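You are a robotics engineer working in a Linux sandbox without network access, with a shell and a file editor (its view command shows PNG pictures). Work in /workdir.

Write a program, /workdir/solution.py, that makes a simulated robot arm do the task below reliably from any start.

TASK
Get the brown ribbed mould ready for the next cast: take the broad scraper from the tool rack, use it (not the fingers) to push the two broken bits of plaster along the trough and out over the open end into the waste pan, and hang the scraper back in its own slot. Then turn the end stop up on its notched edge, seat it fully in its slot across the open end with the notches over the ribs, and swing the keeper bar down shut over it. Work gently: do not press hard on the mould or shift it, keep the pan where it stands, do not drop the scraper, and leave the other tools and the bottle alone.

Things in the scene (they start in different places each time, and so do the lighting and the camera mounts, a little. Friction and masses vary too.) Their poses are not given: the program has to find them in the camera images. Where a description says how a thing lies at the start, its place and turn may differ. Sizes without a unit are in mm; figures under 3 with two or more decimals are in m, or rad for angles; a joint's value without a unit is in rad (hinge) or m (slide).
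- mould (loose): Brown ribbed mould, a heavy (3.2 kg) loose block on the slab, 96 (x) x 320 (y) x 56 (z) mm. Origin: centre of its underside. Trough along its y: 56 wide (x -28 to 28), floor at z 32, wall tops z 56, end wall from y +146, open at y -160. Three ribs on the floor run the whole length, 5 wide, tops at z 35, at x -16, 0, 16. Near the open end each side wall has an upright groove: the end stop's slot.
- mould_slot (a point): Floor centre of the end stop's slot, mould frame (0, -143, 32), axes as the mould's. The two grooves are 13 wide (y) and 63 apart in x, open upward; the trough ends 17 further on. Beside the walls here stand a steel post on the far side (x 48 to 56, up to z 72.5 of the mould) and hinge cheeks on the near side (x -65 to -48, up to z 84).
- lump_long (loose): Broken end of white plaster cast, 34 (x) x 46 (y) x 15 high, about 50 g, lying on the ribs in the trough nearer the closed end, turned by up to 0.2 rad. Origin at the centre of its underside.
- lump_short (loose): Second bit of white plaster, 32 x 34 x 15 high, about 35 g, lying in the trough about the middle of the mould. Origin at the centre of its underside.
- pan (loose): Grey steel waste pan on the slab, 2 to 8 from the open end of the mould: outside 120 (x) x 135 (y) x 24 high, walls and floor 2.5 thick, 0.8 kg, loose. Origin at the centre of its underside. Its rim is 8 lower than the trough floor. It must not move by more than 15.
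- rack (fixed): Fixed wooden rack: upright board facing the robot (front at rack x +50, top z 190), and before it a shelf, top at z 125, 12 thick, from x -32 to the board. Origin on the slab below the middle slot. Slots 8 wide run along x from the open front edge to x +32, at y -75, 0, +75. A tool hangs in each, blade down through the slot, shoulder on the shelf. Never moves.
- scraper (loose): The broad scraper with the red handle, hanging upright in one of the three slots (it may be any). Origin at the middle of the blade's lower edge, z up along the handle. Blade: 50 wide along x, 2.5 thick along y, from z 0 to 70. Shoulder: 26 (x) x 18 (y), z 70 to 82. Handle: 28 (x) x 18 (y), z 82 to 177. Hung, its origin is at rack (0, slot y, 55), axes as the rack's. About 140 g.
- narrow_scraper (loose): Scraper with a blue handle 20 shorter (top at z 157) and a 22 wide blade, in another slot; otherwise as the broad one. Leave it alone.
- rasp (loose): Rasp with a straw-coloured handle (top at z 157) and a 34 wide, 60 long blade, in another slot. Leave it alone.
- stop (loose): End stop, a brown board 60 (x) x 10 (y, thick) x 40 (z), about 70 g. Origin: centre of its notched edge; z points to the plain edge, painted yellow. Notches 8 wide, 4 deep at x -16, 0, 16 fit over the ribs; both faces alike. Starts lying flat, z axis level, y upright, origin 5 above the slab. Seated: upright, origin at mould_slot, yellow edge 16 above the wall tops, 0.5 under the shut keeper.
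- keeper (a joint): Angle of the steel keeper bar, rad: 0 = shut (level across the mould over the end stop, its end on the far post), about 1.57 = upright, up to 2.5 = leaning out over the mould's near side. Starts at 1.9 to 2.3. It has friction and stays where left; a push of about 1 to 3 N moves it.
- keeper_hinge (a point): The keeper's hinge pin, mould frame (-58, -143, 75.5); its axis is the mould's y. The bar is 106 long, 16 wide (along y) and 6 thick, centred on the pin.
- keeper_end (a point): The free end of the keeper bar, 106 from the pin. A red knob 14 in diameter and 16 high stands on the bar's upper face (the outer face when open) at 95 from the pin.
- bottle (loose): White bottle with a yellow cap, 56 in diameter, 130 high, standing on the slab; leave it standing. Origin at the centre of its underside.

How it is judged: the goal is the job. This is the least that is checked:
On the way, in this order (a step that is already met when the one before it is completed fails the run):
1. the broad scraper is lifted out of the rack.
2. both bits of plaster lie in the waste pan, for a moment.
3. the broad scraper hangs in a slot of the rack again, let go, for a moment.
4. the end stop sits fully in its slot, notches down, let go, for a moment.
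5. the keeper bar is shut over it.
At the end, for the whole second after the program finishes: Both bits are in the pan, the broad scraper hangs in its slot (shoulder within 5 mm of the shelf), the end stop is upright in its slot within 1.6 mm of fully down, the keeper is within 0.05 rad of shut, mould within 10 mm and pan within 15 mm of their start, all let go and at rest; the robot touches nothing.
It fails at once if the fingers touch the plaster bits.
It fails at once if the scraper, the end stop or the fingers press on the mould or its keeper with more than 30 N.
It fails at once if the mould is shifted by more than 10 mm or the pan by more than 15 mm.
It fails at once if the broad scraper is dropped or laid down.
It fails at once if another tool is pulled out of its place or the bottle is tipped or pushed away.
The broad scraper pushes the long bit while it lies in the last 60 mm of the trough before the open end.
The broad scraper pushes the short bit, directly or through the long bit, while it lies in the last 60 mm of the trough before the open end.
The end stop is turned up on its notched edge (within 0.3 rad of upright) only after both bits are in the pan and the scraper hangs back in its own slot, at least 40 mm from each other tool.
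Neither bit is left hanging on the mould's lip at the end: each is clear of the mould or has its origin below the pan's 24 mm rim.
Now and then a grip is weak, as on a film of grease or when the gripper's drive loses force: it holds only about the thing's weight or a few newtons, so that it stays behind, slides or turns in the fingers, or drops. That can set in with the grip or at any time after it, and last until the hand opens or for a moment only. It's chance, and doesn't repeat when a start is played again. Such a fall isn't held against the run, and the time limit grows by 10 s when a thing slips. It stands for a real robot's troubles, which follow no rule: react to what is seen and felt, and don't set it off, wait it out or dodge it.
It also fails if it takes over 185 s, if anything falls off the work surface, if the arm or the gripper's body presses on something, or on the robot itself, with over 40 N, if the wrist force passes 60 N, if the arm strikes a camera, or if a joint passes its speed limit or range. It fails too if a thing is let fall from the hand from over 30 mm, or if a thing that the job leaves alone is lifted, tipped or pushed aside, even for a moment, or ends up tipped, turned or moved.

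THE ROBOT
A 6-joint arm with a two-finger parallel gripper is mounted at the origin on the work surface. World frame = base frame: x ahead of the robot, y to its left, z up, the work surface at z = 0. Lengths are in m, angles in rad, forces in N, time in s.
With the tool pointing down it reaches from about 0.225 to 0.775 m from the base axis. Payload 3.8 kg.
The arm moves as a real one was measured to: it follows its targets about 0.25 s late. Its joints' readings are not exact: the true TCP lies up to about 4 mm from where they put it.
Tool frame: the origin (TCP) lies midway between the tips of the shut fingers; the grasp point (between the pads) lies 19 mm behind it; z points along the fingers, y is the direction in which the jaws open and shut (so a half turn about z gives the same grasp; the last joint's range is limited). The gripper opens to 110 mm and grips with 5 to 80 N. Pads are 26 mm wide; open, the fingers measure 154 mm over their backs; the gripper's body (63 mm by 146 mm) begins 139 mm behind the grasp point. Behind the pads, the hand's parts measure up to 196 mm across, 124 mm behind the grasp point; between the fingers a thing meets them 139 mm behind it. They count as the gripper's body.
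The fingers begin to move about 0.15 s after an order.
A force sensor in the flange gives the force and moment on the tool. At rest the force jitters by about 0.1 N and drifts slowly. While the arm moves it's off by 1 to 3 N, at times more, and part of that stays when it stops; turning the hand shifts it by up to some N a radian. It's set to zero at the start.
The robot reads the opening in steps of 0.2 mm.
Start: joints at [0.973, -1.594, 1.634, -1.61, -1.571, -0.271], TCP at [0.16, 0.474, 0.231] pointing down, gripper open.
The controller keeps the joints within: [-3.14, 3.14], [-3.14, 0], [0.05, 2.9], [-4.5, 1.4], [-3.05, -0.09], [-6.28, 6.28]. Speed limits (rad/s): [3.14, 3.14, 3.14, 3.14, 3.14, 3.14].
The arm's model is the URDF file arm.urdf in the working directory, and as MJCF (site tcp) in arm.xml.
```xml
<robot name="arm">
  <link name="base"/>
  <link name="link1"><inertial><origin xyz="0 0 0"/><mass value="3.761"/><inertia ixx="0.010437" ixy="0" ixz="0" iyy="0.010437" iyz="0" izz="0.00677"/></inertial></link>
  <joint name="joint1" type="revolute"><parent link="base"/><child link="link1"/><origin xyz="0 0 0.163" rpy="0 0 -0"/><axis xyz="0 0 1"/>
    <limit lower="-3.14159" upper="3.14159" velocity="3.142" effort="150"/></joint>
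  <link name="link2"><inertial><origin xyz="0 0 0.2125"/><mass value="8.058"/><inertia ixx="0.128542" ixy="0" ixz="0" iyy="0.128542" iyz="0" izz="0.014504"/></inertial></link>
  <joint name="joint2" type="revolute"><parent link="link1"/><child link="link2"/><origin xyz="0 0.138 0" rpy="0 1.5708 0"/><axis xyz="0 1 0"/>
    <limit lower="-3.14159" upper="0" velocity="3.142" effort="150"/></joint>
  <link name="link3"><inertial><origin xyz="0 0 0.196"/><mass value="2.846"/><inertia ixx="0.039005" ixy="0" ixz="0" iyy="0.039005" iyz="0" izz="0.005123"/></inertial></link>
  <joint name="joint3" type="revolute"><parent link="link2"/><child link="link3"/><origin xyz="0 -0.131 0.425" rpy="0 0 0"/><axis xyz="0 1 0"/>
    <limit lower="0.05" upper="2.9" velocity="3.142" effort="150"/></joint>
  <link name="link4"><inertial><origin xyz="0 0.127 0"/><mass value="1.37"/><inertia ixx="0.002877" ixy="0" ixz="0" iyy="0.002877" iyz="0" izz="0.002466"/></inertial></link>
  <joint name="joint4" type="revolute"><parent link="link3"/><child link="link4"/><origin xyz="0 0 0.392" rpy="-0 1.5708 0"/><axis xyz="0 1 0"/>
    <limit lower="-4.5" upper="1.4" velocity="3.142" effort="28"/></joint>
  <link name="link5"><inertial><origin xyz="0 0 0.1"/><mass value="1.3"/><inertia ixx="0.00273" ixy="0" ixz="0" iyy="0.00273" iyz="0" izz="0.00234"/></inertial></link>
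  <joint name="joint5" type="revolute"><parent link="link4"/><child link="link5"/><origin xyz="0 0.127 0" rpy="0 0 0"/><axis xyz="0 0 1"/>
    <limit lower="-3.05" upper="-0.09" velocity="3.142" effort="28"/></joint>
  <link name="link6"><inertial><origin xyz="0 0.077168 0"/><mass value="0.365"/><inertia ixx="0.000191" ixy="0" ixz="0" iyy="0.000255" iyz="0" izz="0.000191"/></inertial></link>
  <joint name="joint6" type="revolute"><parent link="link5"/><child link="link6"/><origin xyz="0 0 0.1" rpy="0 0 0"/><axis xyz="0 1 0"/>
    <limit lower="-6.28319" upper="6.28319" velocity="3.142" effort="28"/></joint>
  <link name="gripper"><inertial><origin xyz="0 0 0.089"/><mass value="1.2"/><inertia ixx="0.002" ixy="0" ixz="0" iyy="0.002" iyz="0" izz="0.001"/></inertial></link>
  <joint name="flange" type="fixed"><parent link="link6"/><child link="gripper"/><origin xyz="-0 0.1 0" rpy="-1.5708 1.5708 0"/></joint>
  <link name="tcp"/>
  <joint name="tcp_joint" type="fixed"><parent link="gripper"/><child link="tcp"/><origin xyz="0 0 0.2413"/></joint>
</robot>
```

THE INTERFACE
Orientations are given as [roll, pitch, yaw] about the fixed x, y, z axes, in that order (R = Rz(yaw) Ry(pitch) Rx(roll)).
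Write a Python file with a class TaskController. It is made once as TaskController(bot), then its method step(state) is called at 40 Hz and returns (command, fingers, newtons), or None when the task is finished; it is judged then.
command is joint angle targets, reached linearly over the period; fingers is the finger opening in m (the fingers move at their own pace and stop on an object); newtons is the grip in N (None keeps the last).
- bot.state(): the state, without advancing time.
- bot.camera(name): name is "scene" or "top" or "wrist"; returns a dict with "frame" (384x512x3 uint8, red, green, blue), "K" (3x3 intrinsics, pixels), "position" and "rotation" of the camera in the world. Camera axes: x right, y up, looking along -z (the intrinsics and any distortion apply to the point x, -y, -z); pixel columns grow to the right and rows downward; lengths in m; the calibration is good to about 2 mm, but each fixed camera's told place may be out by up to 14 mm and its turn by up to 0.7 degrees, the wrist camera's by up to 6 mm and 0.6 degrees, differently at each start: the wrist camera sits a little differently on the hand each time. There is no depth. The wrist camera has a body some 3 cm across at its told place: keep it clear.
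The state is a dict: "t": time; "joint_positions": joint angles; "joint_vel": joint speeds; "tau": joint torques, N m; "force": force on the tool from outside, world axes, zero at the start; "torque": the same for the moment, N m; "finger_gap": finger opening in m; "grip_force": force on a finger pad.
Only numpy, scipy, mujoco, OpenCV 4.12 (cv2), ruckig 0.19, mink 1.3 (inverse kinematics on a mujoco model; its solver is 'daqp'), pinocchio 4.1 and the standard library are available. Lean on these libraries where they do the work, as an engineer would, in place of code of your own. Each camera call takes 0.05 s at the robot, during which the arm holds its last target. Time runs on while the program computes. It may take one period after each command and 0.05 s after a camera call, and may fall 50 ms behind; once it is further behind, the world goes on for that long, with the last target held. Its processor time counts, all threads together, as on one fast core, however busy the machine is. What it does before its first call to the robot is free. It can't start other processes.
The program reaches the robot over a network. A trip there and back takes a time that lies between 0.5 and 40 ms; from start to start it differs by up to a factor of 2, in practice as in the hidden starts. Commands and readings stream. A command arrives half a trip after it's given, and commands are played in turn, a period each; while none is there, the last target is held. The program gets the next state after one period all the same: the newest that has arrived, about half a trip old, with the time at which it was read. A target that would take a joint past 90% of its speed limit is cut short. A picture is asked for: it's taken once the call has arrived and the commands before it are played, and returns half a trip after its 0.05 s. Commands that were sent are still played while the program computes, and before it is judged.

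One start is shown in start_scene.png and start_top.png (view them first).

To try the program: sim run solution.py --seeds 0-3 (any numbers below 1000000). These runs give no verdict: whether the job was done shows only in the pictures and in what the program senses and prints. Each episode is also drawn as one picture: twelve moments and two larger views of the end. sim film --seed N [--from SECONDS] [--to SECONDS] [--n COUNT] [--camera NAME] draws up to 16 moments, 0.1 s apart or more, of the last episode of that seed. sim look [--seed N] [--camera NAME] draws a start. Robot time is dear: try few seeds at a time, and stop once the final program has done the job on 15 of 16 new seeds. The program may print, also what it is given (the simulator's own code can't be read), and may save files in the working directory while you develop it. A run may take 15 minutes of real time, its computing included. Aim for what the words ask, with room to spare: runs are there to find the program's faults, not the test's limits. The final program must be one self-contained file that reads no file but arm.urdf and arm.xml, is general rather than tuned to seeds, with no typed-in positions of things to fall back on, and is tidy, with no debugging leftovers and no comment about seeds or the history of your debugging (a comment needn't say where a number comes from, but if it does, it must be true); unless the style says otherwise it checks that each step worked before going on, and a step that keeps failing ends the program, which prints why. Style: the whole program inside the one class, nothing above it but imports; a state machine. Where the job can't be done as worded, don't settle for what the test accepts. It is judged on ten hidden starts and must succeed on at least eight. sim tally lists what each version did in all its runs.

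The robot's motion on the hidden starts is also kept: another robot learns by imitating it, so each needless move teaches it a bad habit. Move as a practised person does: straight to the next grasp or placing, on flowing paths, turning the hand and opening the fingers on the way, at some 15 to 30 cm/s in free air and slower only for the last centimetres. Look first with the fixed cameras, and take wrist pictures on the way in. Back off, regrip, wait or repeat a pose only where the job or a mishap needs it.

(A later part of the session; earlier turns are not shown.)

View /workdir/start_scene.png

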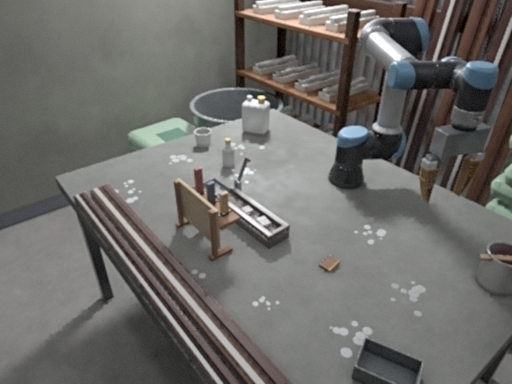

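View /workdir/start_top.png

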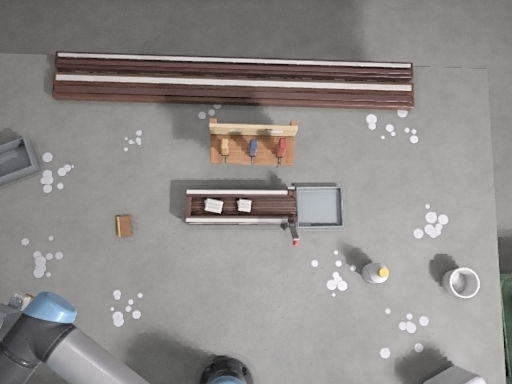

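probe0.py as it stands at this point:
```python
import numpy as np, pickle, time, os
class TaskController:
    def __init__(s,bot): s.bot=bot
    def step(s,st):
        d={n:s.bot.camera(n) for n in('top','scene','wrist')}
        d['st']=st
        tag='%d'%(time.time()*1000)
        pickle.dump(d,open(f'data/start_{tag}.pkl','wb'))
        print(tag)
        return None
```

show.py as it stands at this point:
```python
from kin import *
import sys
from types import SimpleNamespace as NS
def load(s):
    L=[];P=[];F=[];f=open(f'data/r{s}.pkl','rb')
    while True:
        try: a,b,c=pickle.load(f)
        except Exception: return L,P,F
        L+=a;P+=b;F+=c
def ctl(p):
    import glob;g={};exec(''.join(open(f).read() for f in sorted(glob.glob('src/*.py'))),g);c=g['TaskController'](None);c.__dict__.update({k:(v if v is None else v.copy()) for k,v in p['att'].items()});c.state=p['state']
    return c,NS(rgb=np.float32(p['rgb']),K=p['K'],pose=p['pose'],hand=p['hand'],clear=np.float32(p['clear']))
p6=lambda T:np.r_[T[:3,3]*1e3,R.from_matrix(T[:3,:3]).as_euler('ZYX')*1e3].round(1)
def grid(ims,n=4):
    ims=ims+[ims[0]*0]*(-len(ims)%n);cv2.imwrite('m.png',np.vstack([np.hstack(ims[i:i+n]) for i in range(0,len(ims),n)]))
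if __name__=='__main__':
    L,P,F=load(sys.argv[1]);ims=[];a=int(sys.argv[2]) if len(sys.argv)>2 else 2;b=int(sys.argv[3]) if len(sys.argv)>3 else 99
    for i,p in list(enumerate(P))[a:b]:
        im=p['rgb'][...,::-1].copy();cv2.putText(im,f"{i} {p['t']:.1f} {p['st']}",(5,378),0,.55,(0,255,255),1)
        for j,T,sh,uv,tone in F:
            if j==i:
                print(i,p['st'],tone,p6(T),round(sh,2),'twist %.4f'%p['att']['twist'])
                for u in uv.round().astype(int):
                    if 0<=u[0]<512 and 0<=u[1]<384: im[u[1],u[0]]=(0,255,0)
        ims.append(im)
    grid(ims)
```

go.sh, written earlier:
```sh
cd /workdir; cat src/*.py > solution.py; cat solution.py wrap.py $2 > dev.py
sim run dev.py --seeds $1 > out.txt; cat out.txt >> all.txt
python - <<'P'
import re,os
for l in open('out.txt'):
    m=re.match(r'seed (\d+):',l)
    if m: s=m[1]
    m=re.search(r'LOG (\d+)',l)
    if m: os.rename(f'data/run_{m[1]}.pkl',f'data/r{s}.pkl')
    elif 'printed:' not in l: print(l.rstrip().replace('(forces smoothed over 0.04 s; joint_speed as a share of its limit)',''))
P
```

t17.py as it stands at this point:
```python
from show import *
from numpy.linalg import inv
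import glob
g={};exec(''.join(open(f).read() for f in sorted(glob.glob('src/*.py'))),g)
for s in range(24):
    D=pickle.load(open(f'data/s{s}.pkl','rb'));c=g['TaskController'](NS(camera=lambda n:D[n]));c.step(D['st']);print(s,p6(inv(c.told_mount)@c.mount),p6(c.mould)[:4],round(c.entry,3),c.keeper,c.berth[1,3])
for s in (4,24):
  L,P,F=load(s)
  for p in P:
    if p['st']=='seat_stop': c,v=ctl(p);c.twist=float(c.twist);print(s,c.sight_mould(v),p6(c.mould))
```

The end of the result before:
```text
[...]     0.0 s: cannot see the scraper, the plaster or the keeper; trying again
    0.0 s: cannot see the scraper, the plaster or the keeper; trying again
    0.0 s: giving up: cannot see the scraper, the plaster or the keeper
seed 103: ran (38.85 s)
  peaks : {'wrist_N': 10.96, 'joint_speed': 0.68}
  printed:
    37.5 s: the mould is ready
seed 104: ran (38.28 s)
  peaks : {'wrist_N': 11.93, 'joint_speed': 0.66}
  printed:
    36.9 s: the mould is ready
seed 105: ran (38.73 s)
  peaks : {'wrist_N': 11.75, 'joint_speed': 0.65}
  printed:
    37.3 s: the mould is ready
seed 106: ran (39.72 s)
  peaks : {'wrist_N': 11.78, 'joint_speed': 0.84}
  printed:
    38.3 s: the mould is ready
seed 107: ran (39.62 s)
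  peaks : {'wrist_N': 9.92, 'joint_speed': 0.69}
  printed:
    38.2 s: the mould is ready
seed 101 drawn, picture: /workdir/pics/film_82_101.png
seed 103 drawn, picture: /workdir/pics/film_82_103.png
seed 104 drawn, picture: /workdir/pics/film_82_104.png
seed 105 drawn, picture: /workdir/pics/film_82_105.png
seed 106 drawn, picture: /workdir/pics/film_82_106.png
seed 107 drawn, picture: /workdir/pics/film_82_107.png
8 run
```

```bash
cd /workdir; sim film --seed 101 --from 16.5 --to 18 --n 8; sim run probe0.py --seeds 100-147 > p0.txt; python - <<'E'
import re,os
for l in open('p0.txt'):
    m=re.match(r'seed (\d+):',l)
    if m:s=m[1]
    m=re.match(r'\s+(\d{13})',l)
    if m and os.path.exists(f'data/start_{m[1]}.pkl'): os.rename(f'data/start_{m[1]}.pkl',f'data/s{s}.pkl')
E
cat > t19.py <<'E'
from show import *
from numpy.linalg import inv
import glob,os,io,contextlib
g={};exec(''.join(open(f).read() for f in sorted(glob.glob('src/*.py'))),g);ims=[]
for s in list(range(24))+list(range(100,148)):
    if not os.path.exists(f'data/s{s}.pkl'):continue
    D=pickle.load(open(f'data/s{s}.pkl','rb'));c=g['TaskController'](NS(camera=lambda n:D[n]))
    with contextlib.redirect_stdout(io.StringIO()): ok=c.step(D['st']) is not None
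    v=c.look('top');red=[np.sort(c.tone(c.sample(v.rgb,c.project(v,c.apply(c.rack,[[(0,y,.055+z) for z in np.linspace(.11,.177,12)]]))),'red')[0])[-4] for y in c.RACK_SLOTS]
    arc=c.project(v,c.apply(c.mould,[[c.keeper_point(a,.095,.012) for a in np.linspace(1.8,2.4,40)]]));pl=c.plaster_in_trough(v)
    if s>=100 or not ok: print(s,ok,np.sort(red).round(2),c.keeper and round(c.keeper,2),c.tone(c.sample(v.rgb,arc),'crimson').max().round(2),len(pl),p6(c.stop)[[0,1,3]],p6(c.mould)[[0,1,3]],p6(c.rack)[[0,1,3]],p6(inv(c.told_mount)@c.mount).round())
E
python t19.py 2>&1 | grep -v leak; bash go.sh 101; python show.py 101 9 14
```

View /workdir/pics/film_82_101.png

View /workdir/m.png

```text
picture: /workdir/pics/part_0_101.png
100 False [-0.04  0.13  0.34] None 0.27 661 [461.7 249.3 380.5] [537.7  -1.2 -95.1] [656.3  26.9  -1.5] [-1. -3. -0. -8.  1. -1.]
101 True [-0.05  0.12  0.38] 2.08 0.58 617 [  483.     87.2 -1570.8] [502.4 -10.4  53.7] [658.1 -51.7   1.8] [-0. -2.  1.  5. -2.  3.]
102 False [-0.04  0.1   0.32] None 0.33 663 [ 473.   391.8 -165.1] [531.6  58.1 -47.8] [618.2 -55.6  -9.2] [ 1.  4. -5.  1. -5. -0.]
103 True [-0.07  0.1   0.37] 2.02 0.67 650 [519.5 354.2  99.7] [502.2 -48.5 -75.2] [614.9   6.2   0.3] [-4. -2. -2. -3.  0.  1.]
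104 True [-0.02  0.16  0.39] 2.05 0.65 664 [ 466.5  348.7 -291.5] [497.3  64.4  38.6] [618.   60.   -8.6] [ 2. -3.  0. -1. -4. -3.]
105 True [-0.06  0.1   0.37] 2.11 0.7 639 [477.8 327.7  -0. ] [562.1  74.4  18. ] [690.2  37.5 -22.8] [-6.  1.  1.  9.  1.  0.]
106 True [-0.06  0.12  0.35] 2.22 0.65 637 [ 508.   422.  -404.9] [534.4 -35.8 -39.2] [656.  -27.1  -9.6] [-1.  1.  2.  0.  4.  0.]
107 True [-0.06  0.11  0.36] 2.03 0.47 637 [ 423.1  289.1 -674.7] [510.3 -52.   83.5] [ 630.3 -122.8   -3.5] [-2.  0. -3.  8.  4. -5.]
108 True [-0.06  0.11  0.37] 2.05 0.68 647 [ 509.2  279.6 -463.6] [526.8  -2.9 -31.7] [605.1 -10.2   0.9] [-0. -3. -5. -5.  1. -2.]
109 True [-0.02  0.15  0.41] 2.33 0.55 649 [ 483.3  298.8 -321.7] [556.7  38.5 -82.3] [661.1 -86.8  11.2] [-6.  1.  1. -9. -2. -3.]
110 True [-0.05  0.11  0.37] 2.08 0.62 598 [ 433.9  272.2 -380.5] [483.8  18.2  35.3] [603.3 -31.7 -17.2] [-1. -4.  2.  0.  1. -2.]
111 True [-0.02  0.14  0.38] 2.03 0.62 659 [ 474.8  336.4 -291.5] [508.5 -47.4   0.2] [650.   20.  -30.1] [-1. -2. -0.  7.  0. -4.]
112 True [-0.05  0.13  0.37] 2.0 0.64 646 [ 514.4  350.7 -785.4] [ 526.7   28.2 -179.1] [643.4  79.2  -1. ] [-4.  1.  1.  4. -0. -1.]
113 True [-0.04  0.12  0.36] 2.26 0.6 625 [506.6 339.8 110.7] [553.3 -80.2  -3.9] [639.1 -93.2  -2.5] [ 0.  5.  1. -4. -8. -1.]
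114 True [-0.08  0.11  0.37] 2.28 0.5 648 [ 468.1  299.4 -141.9] [507.7 -66.5  75.6] [629.3 -31.4  11. ] [-0. -1. -4.  2.  0. -2.]
115 True [-0.05  0.11  0.37] 2.18 0.56 626 [421.6 387.7 463.6] [507.6  10.6 181. ] [653.6  -7.9 -21.2] [-1.  3. -6. -2.  4. -9.]
116 True [-0.05  0.1   0.34] 2.31 0.56 669 [527.1 318.8 110.7] [496.6  60.  143.7] [620.3 -17.    2.7] [ 3.  5.  0. -6. -2. -4.]
117 True [-0.04  0.14  0.37] 2.19 0.49 633 [ 499.9  284.4 -674.7] [498.7 -75.  -84.6] [602.6   3.  -29.7] [-0.  4. -5. -2. -4. -1.]
118 True [-0.02  0.15  0.4 ] 2.12 0.66 641 [460.9 338.9 519.1] [527.   54.8   0.9] [679.5  46.2 -22.7] [ 1.  2. -2. -7.  1.  5.]
119 True [-0.03  0.12  0.39] 1.96 0.71 637 [394.7 376.1 110.7] [526.4  21.4 -55.1] [619.6 -91.2 -20.9] [-2. -5.  0. -8.  0.  6.]
120 True [-0.05  0.11  0.37] 2.13 0.57 595 [ 488.6  391.  -245. ] [ 597.2 -107.9   13.2] [ 674.7 -106.7    0.1] [ 2.  1. -2. -5.  2. -5.]
121 True [-0.03  0.15  0.36] 2.21 0.34 649 [ 428.8  349.1 -785.4] [571.5 -34.    3.8] [683.3  23.   -6.3] [-4.  3.  2.  4.  1. -1.]
122 True [-0.05  0.09  0.31] 2.0 0.55 628 [500.  385.7  -0. ] [544.8  -6.8 -83.4] [ 625.7 -143.2   -3.8] [-2. -0. -4. -6.  4. -1.]
123 True [-0.06  0.12  0.37] 2.33 0.68 682 [523.9 352.6 674.7] [541.7 -39.1 -33. ] [632.8  53.1  12.6] [ 1. -1.  2.  5. -4.  0.]
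124 True [-0.02  0.15  0.39] 2.21 0.62 653 [521.8 409.1 463.6] [543.3  -7.5  82.2] [ 656.8 -155.     2.2] [-0. -3. -3.  7. -2. -6.]
125 True [-0.05  0.11  0.34] 2.02 0.5 674 [503.  303.7 519.1] [ 544.4   11.6 -149.8] [634.8 -38.    2.2] [-3.  1.  0. -2.  4.  3.]
126 True [-0.07  0.1   0.31] 1.95 0.68 644 [523.3 346.2 266.3] [478.8  32.6 172.9] [628.3 -48.7   3.7] [ 3. -1. -1.  2. -6. -5.]
127 True [-0.07  0.09  0.35] 2.2 0.62 668 [466.4 276.6 321.8] [525.7 -16.7 169.2] [678.2 -90.6 -11.8] [ 1. -0. -3.  4.  4. -0.]
128 True [-0.08  0.1   0.34] 2.35 0.42 642 [515.3 336.3 463.6] [543.3 -26.8 -23.1] [685.5 -46.6 -14.2] [-5.  4.  1. -6.  5. -2.]
129 True [-0.04  0.12  0.35] 2.26 0.5 636 [ 419.4  332.2 -588. ] [513.5 -55.2 166.6] [626.6 -75.   13. ] [ 2. -1. -3. -2.  2.  3.]
130 True [-0.03  0.12  0.34] 2.11 0.6 622 [ 400.7  376.  -165.1] [495.3 -58.1 -53.2] [607.9  -8.7 -15.5] [-5. -2. -2.  7. -3. -2.]
131 True [-0.06  0.11  0.37] 2.31 0.49 632 [394.1 305.7 321.8] [ 523.4    1.7 -148. ] [642.3 -45.3  -2.8] [ 2.  3. -1.  4. -0. -5.]
132 True [-0.04  0.15  0.38] 2.25 0.59 653 [ 525.5  349.5 -321.8] [562.3  53.2  95.7] [690.    4.4 -19.6] [-4.  1.  2. -2.  4.  3.]
133 True [-0.05  0.12  0.32] 2.26 0.52 672 [ 551.9  100.3 2966.9] [540.8  46.2  26.3] [ 659.7 -153.4  -26.1] [-1.  2.  3. -5.  2. -8.]
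134 True [-0.07  0.1   0.38] 2.03 0.63 646 [497.  287.4   0. ] [486.7 -43.4 -13.5] [601.9 -99.6  -6.1] [ 4.  4. -2. -6. -0. -2.]
135 True [-0.03  0.15  0.37] 2.34 0.56 660 [513.9 413.7 245. ] [475.5 -80.5  84.1] [678.8 -95.1  -8.7] [ 1.  1. -6.  2.  2.  4.]
136 True [-0.05  0.11  0.34] 2.24 0.5 635 [ 512.7  378.9 -245. ] [532.8 -81.5 -26.1] [633.2 -17.5   5.2] [ 4.  3. -3. -0.  5.  0.]
137 True [-0.05  0.12  0.37] 2.2 0.51 630 [436.  292.1 588. ] [507.7  -4.9  53.9] [591.3  31.1 -19.4] [-2.  6.  1. -2. -3. -2.]
138 True [-0.04  0.13  0.31] 2.03 0.51 658 [495.8 319.4 620.2] [545.2  28.9  81.9] [707.8  45.4   2.8] [ 6.  2.  0. -1.  8. -3.]
139 True [-0.06  0.1   0.31] 2.19 0.54 621 [514.  346.2 588. ] [ 519.   -32.5 -108. ] [ 654.  -142.6    6.4] [ 2. -3.  1. -3. -8.  1.]
140 True [-0.03  0.15  0.38] 1.94 0.73 633 [450.8 356.8 588. ] [559.8 -36.  -74.9] [ 658.9 -104.    10.6] [ 1.  0.  2.  3. -0. -1.]
141 True [-0.04  0.14  0.41] 2.0 0.65 639 [434.6 309.8 -99.7] [511.2  82.5  17.9] [619.2  -8.9 -23.9] [-2. -3.  2. -1.  0.  6.]
142 True [-0.04  0.15  0.38] 2.28 0.52 647 [ 508.6  297.8 -141.9] [485.3 -58.3 149.5] [ 679.1 -103.3  -16.8] [-3. -3. -0.  3.  4.  3.]
143 True [-0.05  0.1   0.29] 2.2 0.42 655 [ 485.6  390.2 -197.4] [511.3  18.5  17.7] [ 609.6 -111.7   -4. ] [-2.  1. -5.  4.  2.  5.]
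144 True [-0.04  0.13  0.34] 2.27 0.46 654 [466.3 371.6 321.7] [ 512.3  -49.2 -143.5] [668.   13.    4.9] [ 1.  2. -6. -7. -2. -7.]
145 True [-0.04  0.12  0.37] 2.16 0.61 656 [476.6 287.9 165.1] [530.6  33.1 -76.7] [618.4 -10.  -15.4] [-1. -3.  3.  2. -0.  5.]
146 True [-0.03  0.15  0.35] 2.18 0.52 658 [414.6 357.6  -0. ] [552.3  -3.3 -81.5] [649.9 -80.7   9.3] [ -6.  -2.  -2. -10.  -3.   0.]
147 True [-0.05  0.14  0.39] 1.93 0.64 667 [438.3 265.8 463.6] [495.   34.6  92.4] [654.  -88.7   3.1] [-1.  2. -6.  7. -0.  2.]
seed 101: stopped at 18.00 s: the force at the wrist passed 60 N (18.0 s)
  peaks : {'wrist_N': 60.62, 'joint_speed': 0.67}
    17.7 s: the end stop is not where it was seen; trying again
1 run
```

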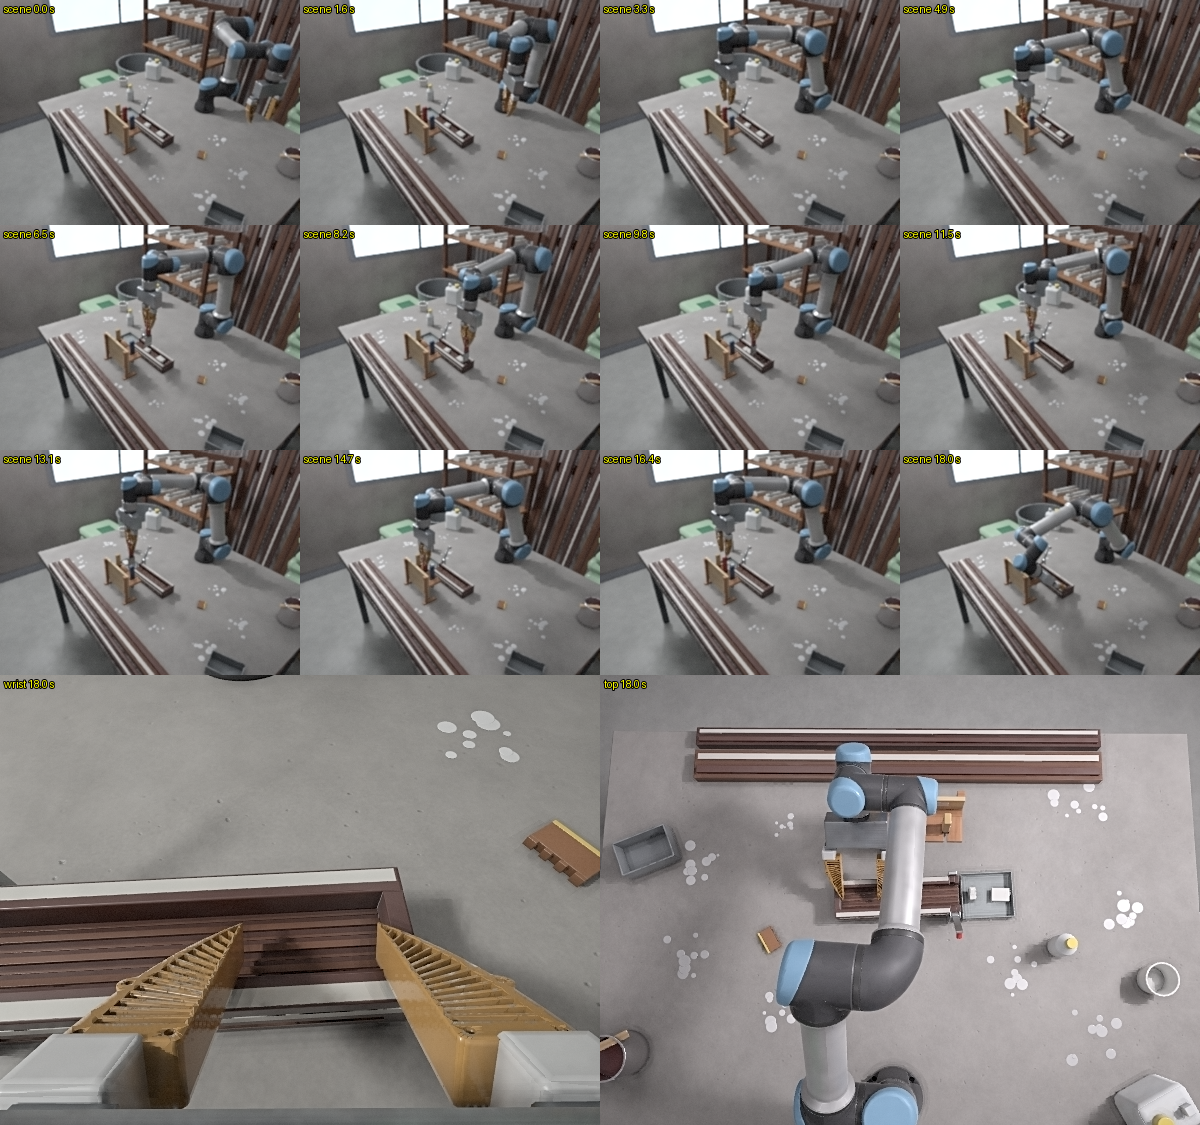

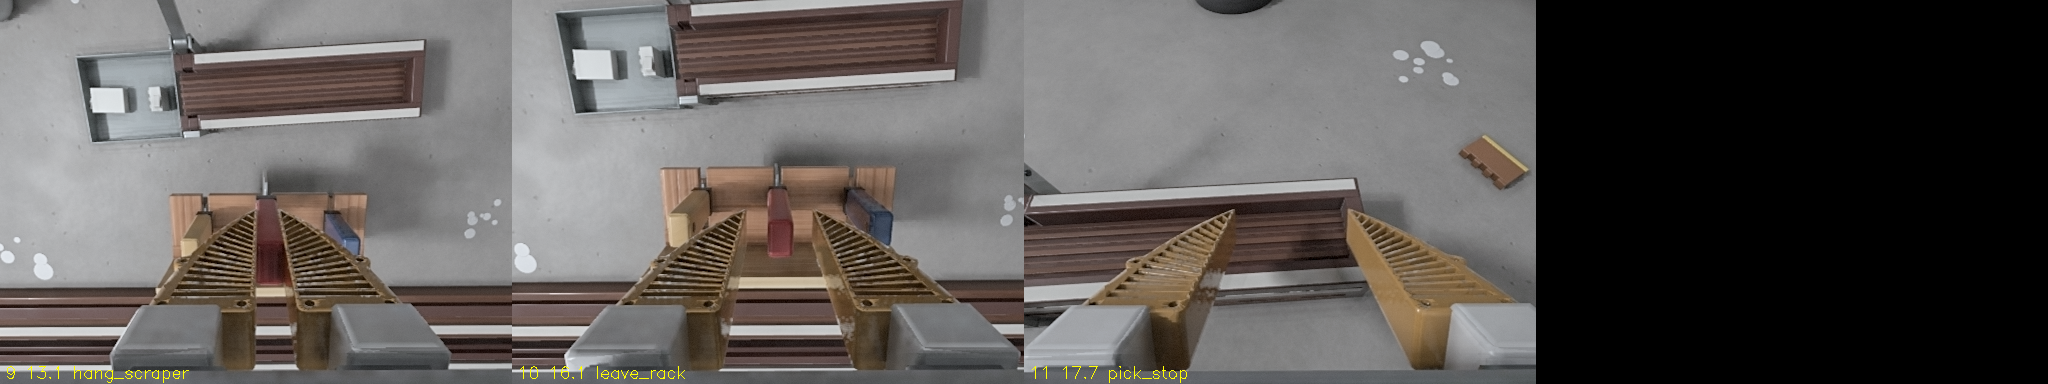

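```bash
cd /workdir && cat src/4_vision.py; cat t19.py
```

```bash
cd /workdir && cat src/0_head.py src/1_states.py
```

```bash
cd /workdir && cat src/3_motion.py; cat go.sh; cat ed.py
```

```text
    # ------------------------------------------------------------------ geometry

    @staticmethod
    def frame(x=0.0, y=0.0, z=0.0, yaw=0.0, pitch=0.0, roll=0.0):
        pose = np.eye(4)
        pose[:3, :3] = Rotation.from_euler("ZYX", [yaw, pitch, roll]).as_matrix()
        pose[:3, 3] = x, y, z
        return pose

    @staticmethod
    def apply(pose, points):
        return np.asarray(points) @ pose[:3, :3].T + pose[:3, 3]

    @staticmethod
    def yaw_of(pose):
        return np.arctan2(pose[1, 0], pose[0, 0])

    @staticmethod
    def wrap(angle):
        return (angle + np.pi) % (2 * np.pi) - np.pi

    @staticmethod
    def raised(pose, height):
        pose = pose.copy()
        pose[2, 3] += height
        return pose

    # ------------------------------------------------------------------ vision tools

    def look(self, name):
        """Take a picture. Its pose has the axes x right, y down, z ahead."""
        shot = self.bot.camera(name)
        pose = self.frame(*shot["position"], *shot["rotation"][::-1]) @ np.diag([1, -1, -1, 1])
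        if name not in self.balance:
            colours = shot["frame"][::4, ::4].reshape(-1, 3) + 1.0
            self.balance[name] = np.float32(np.median(colours.mean(1)[:, None] / colours, axis=0))
        view = SimpleNamespace(rgb=shot["frame"] * self.balance[name], K=np.asarray(shot["K"]),
                               pose=pose, clear=np.ones(shot["frame"].shape[:2], np.float32))
        if name == "wrist" and self.mount is not None:
            view.hand = pose @ inv(self.told_mount) @ self.frame(yaw=self.twist)
            view.pose = view.hand @ self.mount
            view.clear[self.BODY_ROW:] = 0
            half = self.state["finger_gap"] / 2
            for side in (-1, 1):
                corners = [(x, side * (half + y), z) for x in (-0.0145, 0.0145)
                           for y, z in self.FINGER_SECTION]
                self.mask(view, self.apply(view.hand, corners))
        return view

    def mask(self, view, corners):
        """Leave out of a view what a convex thing with these corners covers."""
        outline = cv2.convexHull(np.int32(self.project(view, corners).round()))
        cv2.fillConvexPoly(view.clear, outline, 0)

    @staticmethod
    def project(view, points):
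        local = (points - view.pose[:3, 3]) @ view.pose[:3, :3] @ view.K.T
        return local[..., :2] / local[..., 2:]

    @staticmethod
    def sample(image, pixels, interpolation=cv2.INTER_LINEAR):
        return cv2.remap(image, np.float32(pixels), None, interpolation)

    @staticmethod
    def tone(rgb, name):
        """How strongly each pixel has the named look, roughly on a scale of 0 to 1."""
        r, g, b = rgb[..., 0], rgb[..., 1], rgb[..., 2]
        tones = {"white": lambda: g / 255,
                 "tan": lambda: np.minimum(r - b, 25) / 100,
                 "warm": lambda: (r - b) / (r + 30),
                 "red": lambda: (r - 2 * g + b) / (r + 30),
                 "crimson": lambda: (r - 2 * g + b) / 100,
                 "yellow": lambda: (g - b) / (r + 30)}
        return tones[name]()

    def plan(self, view, pose, half_x, half_y, cell):
        """Resample a picture on the xy plane of a pose: colours, visibility, plane points."""
        x, y = (cell * np.arange(-round(h / cell), round(h / cell) + 1) for h in (half_x, half_y))
        grid = np.stack(np.meshgrid(x, y, 0.0, indexing="ij"), -1)[:, :, 0]
        pixels = self.project(view, self.apply(pose, grid))
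        return self.sample(view.rgb, pixels), self.sample(view.clear, pixels) > 0.99, grid

    def match(self, view, around, reach, turns, patches, tone, cell=0.004):
        """Search a plane for a pattern of (x0, x1, y0, y1, value) patches; returns its pose."""
        size = max(np.hypot(max(-x0, x1), max(-y0, y1)) for x0, x1, y0, y1, _ in patches)
        rgb, seen, grid = self.plan(view, around, reach[0] + size, reach[1] + size, cell)
        image = self.tone(rgb, tone)
        image[~seen] = np.median(image)
        n = int(size / cell)
        x, y = np.mgrid[-n:n + 1, -n:n + 1] * cell
        best = around, -np.inf
        for turn in turns:
            u, v = np.cos(turn) * x + np.sin(turn) * y, np.cos(turn) * y - np.sin(turn) * x
            pattern = np.zeros(x.shape, np.float32)
            for x0, x1, y0, y1, value in patches:
                pattern[(x0 < u) & (u < x1) & (y0 < v) & (v < y1)] = value
            for part in (pattern > 0, pattern < 0):
                pattern[part] /= abs(pattern[part].sum())
            _, score, _, (col, row) = cv2.minMaxLoc(cv2.matchTemplate(image, pattern, cv2.TM_CCORR))
            if score > best[1]:
                best = around @ self.frame(*grid[row + n, col + n], turn), score
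        return best[0]

    @staticmethod
    def edges(segments):
        """Sample (start, end, outward, count) segments: points, tangents, outward directions."""
        rows = [(point, np.subtract(end, start) / norm(np.subtract(end, start)), outward)
                for start, end, outward, count in segments
                for point in np.linspace(start, end, count)]
        return np.array(rows, float).transpose(1, 0, 2)

    def box_outline(self, view, pose, box):
        """The silhouette edges of a box, given by its low and high corners, in a view."""
        box = np.array(box)
        eye = self.apply(inv(pose), view.pose[:3, 3])
        facing = np.array([eye < box[0], eye > box[1]])
        segments = []
        for axis, i, j in product(range(3), (0, 1), (0, 1)):
            a, b = (axis + 1) % 3, (axis + 2) % 3
            if facing[i, a] != facing[j, b]:
                ends = box + [[0.002], [-0.002]]
                ends[:, a], ends[:, b] = box[i, a], box[j, b]
                outward = np.zeros(3)
                outward[[a, b]] = 2 * i - 1, 2 * j - 1
                segments.append((*ends, outward, 5 + int(norm(ends[1] - ends[0]) / 0.005)))
        return self.edges(segments)

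    def find_edges(self, view, pose, model, tone, radius):
        """Look across each model edge for a fall in a tone, or for any step if tone is None."""
        points, tangents, outwards = model
        pixels, along, out = (self.project(view, self.apply(pose, points + 1e-3 * step))
                              for step in (0, tangents, outwards))
        normals = (along - pixels)[:, ::-1] * [1, -1]
        normals *= (np.sign(np.sum((out - pixels) * normals, 1)) / norm(normals, axis=1))[:, None]
        offsets = np.arange(-radius - 1, radius + 1.1, 0.25)
        lines = pixels[:, None] + offsets[:, None] * normals[:, None]
        colours = self.sample(view.rgb, lines, cv2.INTER_CUBIC)
        if tone:
            profile = self.tone(colours, tone)
            if radius > 6:  # A wide search must not be caught by thin glints.
                profile = grey_opening(profile, size=(1, 17))
            fall = profile[:, :-6] - profile[:, 6:]
        else:
            fall = norm(colours[:, :-6] - colours[:, 6:], axis=2) / 255
        if radius > 4:
            fall = 2 * gaussian_filter1d(fall, 6, axis=1, mode="constant")
        peak = fall[:, 1:-1].argmax(1) + 1
        rows = np.arange(len(peak))
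        before, top, after = (fall[rows, peak + k] for k in (-1, 0, 1))
        good = (top > 0.05) & (top > before) & (top > after)
        good &= self.sample(view.clear, lines)[rows, peak + 3] > 0.99
        shift = offsets[peak + 3] + (after - before) / (8 * abs(2 * top - before - after) + 1e-9)
        return points[good], (pixels + shift[:, None] * normals)[good], normals[good]

    def fit(self, view, pose, model, doubt, passes):
        """Refine a pose so that its model edges lie on the picture's.

        doubt is the expected error of the pose along and about its own axes (0: fixed), passes
        are (tone, search radius). Returns the pose and the share of edge points that agree.
        """
        doubt = np.array(doubt, float)
        free = doubt > 0

        def moved(x):
            change = np.zeros(6)
            change[free] = x * doubt[free]
            step = np.eye(4)
            step[:3, :3], step[:3, 3] = cv2.Rodrigues(change[3:])[0], change[:3]
            return pose @ step

        def misses(x):
            return np.sum((self.project(view, self.apply(moved(x), points)) - found) * normals, 1)

        def cost(x):
            miss = misses(x) / scale
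            return np.r_[2 * scale * np.sign(miss) * np.sqrt(np.log1p(miss ** 2)), x]

        x = np.zeros(free.sum())
        for tone, radius in passes:
            points, found, normals = self.find_edges(view, moved(x), model, tone, radius)
            scale = radius / 4
            x = least_squares(cost, x, method="lm", ftol=1e-3, max_nfev=80).x
        return moved(x), np.sum(abs(misses(x)) < 1) / model.shape[1]

    # ------------------------------------------------------------------ finding things

    def calibrate_wrist(self, view):
        """Find how the wrist camera sits on the hand from the outline of the open fingers."""
        half = self.state["finger_gap"] / 2
        segments = []
        for s in (-1, 1):
            segments += [((x0, s * (half + y0), z0), (x1, s * (half + y1), z1), (0, s * out_y, out_z), 14)
                         for (x0, y0, z0), (x1, y1, z1), (out_y, out_z) in self.FINGER_EDGES]
        self.told_mount = inv(self.hand() @ self.frame(yaw=-self.twist)) @ view.pose
        to_camera = inv(self.told_mount)
        model = self.edges(segments) @ to_camera[:3, :3].T
        model[0] += to_camera[:3, 3]
        seen, _ = self.fit(view, view.pose, model, [0.004] * 3 + [0, 0, 0.003], [("tan", 18), ("tan", 6)])
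        seen, share = self.fit(view, seen, model, [0.004] * 3 + [0.003, 0.003, 0.005],
                               [("warm", 3.5), ("warm", 2)])
        self.mount = self.told_mount @ inv(seen) @ view.pose
        return share > 0.5

    def strip_edges(self):
        """The sides and the ends of the white strips on the mould's walls."""
        z, sides, ends = self.WALL_TOP, [], []
        for s in (-1, 1):
            sides += [((s * 0.0353, -0.128, z), (s * 0.0353, 0.15, z), (-s, 0, 0), 30),
                      ((s * 0.0466, -0.122, z), (s * 0.0466, 0.15, z), (s, 0, 0), 30)]
            ends += [((s * 0.037, -0.1325, z), (s * 0.043, -0.1325, z), (0, -1, 0), 8),
                     ((s * 0.038, 0.1582, z), (s * 0.044, 0.1582, z), (0, 1, 0), 4)]
        return sides, ends

    def search_mould(self, view, around, reach, turns):
        """The mould shows as two white strips with a dark trough between. None if it does not."""
        patches = [(-0.06, 0.06, -0.16, 0.18, 0.3), (-0.048, 0.048, -0.16, 0.16, -1),
                   (-0.03, 0.03, 0.16, 0.18, 2), (-0.03, 0.03, 0.14, 0.16, -4)]
        for x0, x1 in ((-0.047, -0.035), (0.035, 0.047)):
            patches += [(x0, x1, -0.133, 0.158, 1), (x0, x1, -0.133, -0.11, 3),
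                        (x0, x1, -0.156, -0.133, -6)]
        pose = self.match(view, self.raised(around, self.WALL_TOP), reach, turns, patches, "white")
        sides, ends = self.strip_edges()
        pose, side_share = self.fit(view, self.raised(pose, -self.WALL_TOP), self.edges(sides),
                                    [0.01, 0, 0, 0, 0, 0.05], [("white", 5), ("white", 2)])
        far = 0.045 * view.K[0, 0] / view.pose[2, 3]
        pose, end_share = self.fit(view, pose, self.edges(ends), [0, 0.05, 0, 0, 0, 0],
                                   [("white", far), ("white", 3)])
        return pose if side_share > 0.25 and end_share > 0.1 else None

    def search_rack(self, view, around, reach, turns):
        patches = [(-0.05, 0.05, -0.135, 0.135, -1), (-0.032, 0.05, -0.117, 0.117, 1)]
        pose = self.match(view, self.raised(around, self.SHELF), reach, turns, patches, "warm")
        return self.raised(pose, -self.SHELF)

    def fit_rack(self, view, pose):
        """Refine the rack's pose on the ends and the front edge of its shelf, or None."""
        z, half = self.SHELF, self.SHELF_HALF
        ends = [((-0.029, s * half, z), (0.01, s * half, z), (0, s, 0), 14) for s in (-1, 1)]
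        front = [((-0.032, y0, z), (-0.032, y1, z), (-1, 0, 0), 10) for y0, y1 in
                 ((-0.112, -0.084), (-0.066, -0.009), (0.009, 0.066), (0.084, 0.112))]
        slots = [((-0.03, y + s * 0.004, z), (-0.022, y + s * 0.004, z), (0, -s, 0), 3)
                 for y in self.RACK_SLOTS for s in (-1, 1)]
        far = 0.015 * view.K[0, 0] / (view.pose[2, 3] - z)
        pose, _ = self.fit(view, pose, self.edges(ends + front), [0.02, 0.02, 0, 0, 0, 0.05],
                           [("warm", far), ("warm", 3)])
        pose, share = self.fit(view, pose, self.edges(ends + front + slots),
                               [0.002, 0.002, 0, 0, 0, 0.02], [(None, 1.5)])
        return pose if share > 0.4 else None

    def hangs_at(self, view, pose):
        """Whether the red handle shows where it would with the scraper at a pose."""
        handle = [[(0, 0, z) for z in np.linspace(0.11, 0.177, 12)]]
        pixels = self.project(view, self.apply(pose, handle))
        return np.sum(self.tone(self.sample(view.rgb, pixels), "red") > 0.25) >= 4

    def fit_stop(self, view, pose, radius=6):
        """Refine the pose of the stop, lying or standing on the slab, on its outline."""
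        upright = pose[2, 2] > 0.5
        doubt = [0.005, 0.005, 0, 0, 0, 0.1] if upright else [0.005, 0, 0.005, 0, 0.1, 0]
        return self.fit(view, pose, self.box_outline(view, pose, self.STOP), doubt,
                        [("tan", radius), ("tan", 3), (None, 2)])

    def keeper_angle(self, view):
        """The keeper's angle from where its red knob shows, or None."""
        angles = np.linspace(0, 2.5, 251)
        arc = self.project(view, self.apply(self.mould, [self.keeper_point(a, 0.095, 0.012) for a in angles]))
        red = np.uint8((self.tone(view.rgb, "crimson") > 0.3) & (view.clear > 0))
        _, _, stats, centres = cv2.connectedComponentsWithStats(red)
        centres = centres[1:][stats[1:, cv2.CC_STAT_AREA] > 4]
        misses = norm(arc[:, None] - centres, axis=2).min(1, initial=np.inf)
        # From straight above, two low angles look alike: the slight bias picks the lower one.
        return angles[np.argmin(misses + 3 * angles)] if misses.min() < 6 else None

    def keeper_point(self, angle, along, above):
        """A point on the keeper bar, in the mould's frame."""
        c, s = np.cos(angle), np.sin(angle)
        return np.add(self.HINGE, (along * c - above * s, 0, along * s + above * c))

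    def find_patch(self, view, level, reach, tone, threshold, size):
        """The blob of a tone on a level plane that best fits a rectangle, or None.

        Returns its pose, with x along the long side.
        """
        cell = view.pose[2, 3] / view.K[0, 0]
        rgb, seen, grid = self.plan(view, level, *reach, cell)
        blobs = np.uint8(seen & (self.tone(rgb, tone) > threshold))
        best, least = None, 0.022
        for outline in cv2.findContours(blobs, cv2.RETR_LIST, cv2.CHAIN_APPROX_SIMPLE)[0]:
            centre, sides, degrees = cv2.minAreaRect(np.float32(grid[outline[:, 0, 1], outline[:, 0, 0], :2]))
            misfit = abs(max(sides) - size[0]) + abs(min(sides) - size[1])
            if misfit < least:
                yaw = np.radians(degrees) + (np.pi / 2 if sides[0] < sides[1] else 0)
                best, least = level @ self.frame(*centre, 0, yaw), misfit
        return best

    def search_flat_stop(self, view, around, reach):
        """The stop lying on the slab: a brown blob of its size with one yellow edge, or None."""
        patch = self.find_patch(view, self.frame(*around[:2, 3], self.slab + 0.006), reach,
                                "warm", 0.15, (0.061, 0.043))
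        if patch is None:
            return None
        rgb, _, _ = self.plan(view, patch, 0.024, 0.024, 0.002)
        yellow = self.tone(rgb, "yellow").mean(0)
        turn = 0 if yellow[-7:].max() > yellow[:7].max() else np.pi
        return patch @ self.frame(0, 0, -0.001, turn, 0, -np.pi / 2) @ self.frame(z=-0.02)

    def search_yellow_edge(self, view, around, reach, height):
        """The stop's yellow edge, taken to be at a height, turned as the mould if it can be."""
        edge = self.find_patch(view, self.frame(*around[:2, 3], height), reach,
                               "yellow", 0.18, (0.058, 0.008))
        if edge is not None and edge[:3, 0] @ self.mould[:3, 0] < 0:
            return edge @ self.frame(yaw=np.pi)
        return edge

    def mark_rows(self, view, pose, thing):
        """The picture rows of a thing's two marks if it has this pose in the tool frame."""
        return self.project(view, self.apply(view.hand @ pose, thing.marks))[:, 1]

    def find_marks(self, view, thing):
        """The rows at which the held thing's colour begins and ends between the fingers, or None."""
        near, far = self.project(view, self.apply(view.hand @ self.held, thing.marks))
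        rows = np.arange(near[1] - 30, far[1] + 26, 0.25)
        columns = np.interp(rows, [near[1], far[1]], [near[0], far[0]])
        pixels = np.stack(np.broadcast_arrays(columns[:, None] + np.arange(-2, 3), rows[:, None]), -1)
        colours = self.sample(view.rgb, pixels, cv2.INTER_CUBIC).mean(1)
        strength = gaussian_filter1d(self.tone(colours, thing.tone), 3)
        found = []
        for outward, weights in zip((-1, 1), thing.steps):
            half = outward * (rows - (near[1] + far[1]) / 2) > 8
            peak = np.argmax(np.where(half, strength, 0))
            if strength[peak] < 0.16:
                return None
            past = outward * (rows - rows[peak])
            faded = np.min(past[(past > 0) & (strength < 0.12)], initial=past.max())
            fall = -outward * np.gradient(np.maximum(strength, 0.08))
            end = rows[np.argmax(np.where((faded - 29 < past) & (past < faded + 1), fall, -np.inf))]
            step = gaussian_filter1d(np.log(colours + 20) @ weights, 4, order=1)
            found.append(rows[np.argmax(step * np.exp(-((rows - end + outward) / 3) ** 2))])
        return np.array(found)

    def track_held(self, view, doubt=None):
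        """Measure where the held thing is in the fingers, and steer the hand to make up for it."""
        thing = self.thing
        rows = self.find_marks(view, thing)
        if rows is None:
            return False
        if doubt is None:
            near, far = rows - self.mark_rows(view, self.held, thing)
            slipped = abs(near) > 3.5 or far < -2.5
            doubt = thing.slip if slipped else thing.play
            self.slipped |= slipped

        def moved(x):
            across, down, turn = x * doubt
            pads = self.frame(z=-thing.pivot)
            return pads @ self.frame(across, 0, down, pitch=turn) @ inv(pads) @ self.held

        def cost(x):
            return np.r_[(self.mark_rows(view, moved(x), thing) - rows) / 0.5, x]

        aim = self.target() @ self.held
        self.held = moved(least_squares(cost, np.zeros(3), method="lm").x)
        self.launch(self.holding(aim), 0.1)
        return True

    def sight_mould(self, view):
        """Update the mould's pose from a wrist picture.

        An error in the last joint's reading swings the mould about the fingertips, so sightings
        from different places also tell that error. Those blurred by speed count for less.
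        """
        sides, ends = self.strip_edges()
        mould, _ = self.fit(view, self.mould, self.edges(sides), [0.004, 0, 0, 0, 0, 0.02], [("white", 5)])
        mould, end_share = self.fit(view, mould, self.edges(ends), [0, 0.01, 0, 0, 0, 0],
                                    [("white", 8), ("white", 2)])
        mould, share = self.fit(view, mould, self.edges(sides + ends),
                                [0.004, 0.004, 0.002, 0, 0, 0.02], [("white", 2.5), ("white", 2)])
        if share < 0.25 or end_share < 0.1:
            return False
        tips = view.hand[:3, 3]
        swing = np.cross([0, 0, 1], mould[:3, 3] - tips)
        blur = np.hypot(0.0005, 0.012 * norm(self.hand_velocity()[::2]))
        self.sightings.append((mould[:3, 3] + self.twist * swing, swing, blur))
        across = mould[:3, 0]
        rows = np.array([np.array([1, lever @ across, place @ across]) / error
                         for place, lever, error in self.sightings] + [np.array([0, 1, self.TWIST]) / 0.005])
        twist = np.linalg.lstsq(rows[:, :2], rows[:, 2], rcond=None)[0][1]
        change = self.frame(*tips, self.twist - twist) @ self.frame(*-tips)
        self.mould, view.pose, view.hand = change @ mould, change @ view.pose, change @ view.hand
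        self.twist = twist
        return True

    def plaster_in_trough(self, view):
        """The places along the trough, up to its very lip, at which something white lies."""
        rgb, seen, grid = self.plan(view, self.raised(self.mould, 0.05), 0.014, 0.16, 0.002)
        bright = rgb[..., 0] > 0.7 * np.median(view.rgb[:190:4, ::4, 0])
        white = seen & bright & (self.tone(rgb, "warm") < 0.06) & (grid[..., 1] < self.END_WALL)
        return grid[cv2.morphologyEx(np.uint8(white), cv2.MORPH_OPEN, np.ones((5, 5))) > 0][:, 1]

    def plaster_in_pan(self, view):
        """Whether much of the bluish pan beyond the open end is covered with white."""
        pan = self.mould @ self.frame(0, self.OPEN_END - 0.072, 0.018)
        rgb, seen, _ = self.plan(view, pan, 0.045, 0.06, 0.002)
        bright = rgb[..., 0] > 1.12 * np.median(rgb[..., 0][seen])
        return np.sum(seen & bright & (self.tone(rgb, "warm") < 0.08)) * 0.002 ** 2 > 0.0006

    def stands_at(self, view, pose):
        """Whether both ends of the yellow edge show within 4 mm of where they would at a pose."""
        near = list(product((-0.003, 0, 0.003), repeat=3))
        ends = self.apply(pose, np.add([[(-0.026, 0, 0.04)], [(0.026, 0, 0.04)]], near))
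        return self.tone(self.sample(view.rgb, self.project(view, ends)), "yellow").max(1).min() > 0.16

    def stop_on_slab(self, view):
        """The stop's pose, lying or standing on the slab below the hand, or None."""
        self.mask(view, self.apply(self.mould, list(product((-0.05, 0.05), (-0.162, 0.162), (0, 0.057)))))
        guesses = [self.search_flat_stop(view, view.hand, (0.2, 0.3))]
        edge = self.search_yellow_edge(view, view.hand, (0.2, 0.3), self.slab + 0.04)
        if edge is not None:
            guesses.append(self.raised(edge, -0.04))
        fits = [self.fit_stop(view, guess) for guess in guesses if guess is not None]
        return max(fits + [(None, 0.4)], key=lambda fit: fit[1])[0]
from show import *
from numpy.linalg import inv
import glob,os,io,contextlib
g={};exec(''.join(open(f).read() for f in sorted(glob.glob('src/*.py'))),g);ims=[]
for s in list(range(24))+list(range(100,148)):
    if not os.path.exists(f'data/s{s}.pkl'):continue
    D=pickle.load(open(f'data/s{s}.pkl','rb'));c=g['TaskController'](NS(camera=lambda n:D[n]))
    with contextlib.redirect_stdout(io.StringIO()): ok=c.step(D['st']) is not None
    v=c.look('top');red=[np.sort(c.tone(c.sample(v.rgb,c.project(v,c.apply(c.rack,[[(0,y,.055+z) for z in np.linspace(.11,.177,12)]]))),'red')[0])[-4] for y in c.RACK_SLOTS]
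    arc=c.project(v,c.apply(c.mould,[[c.keeper_point(a,.095,.012) for a in np.linspace(1.8,2.4,40)]]));pl=c.plaster_in_trough(v)
    if s>=100 or not ok: print(s,ok,np.sort(red).round(2),c.keeper and round(c.keeper,2),c.tone(c.sample(v.rgb,arc),'crimson').max().round(2),len(pl),p6(c.stop)[[0,1,3]],p6(c.mould)[[0,1,3]],p6(c.rack)[[0,1,3]],p6(inv(c.told_mount)@c.mount).round())
```

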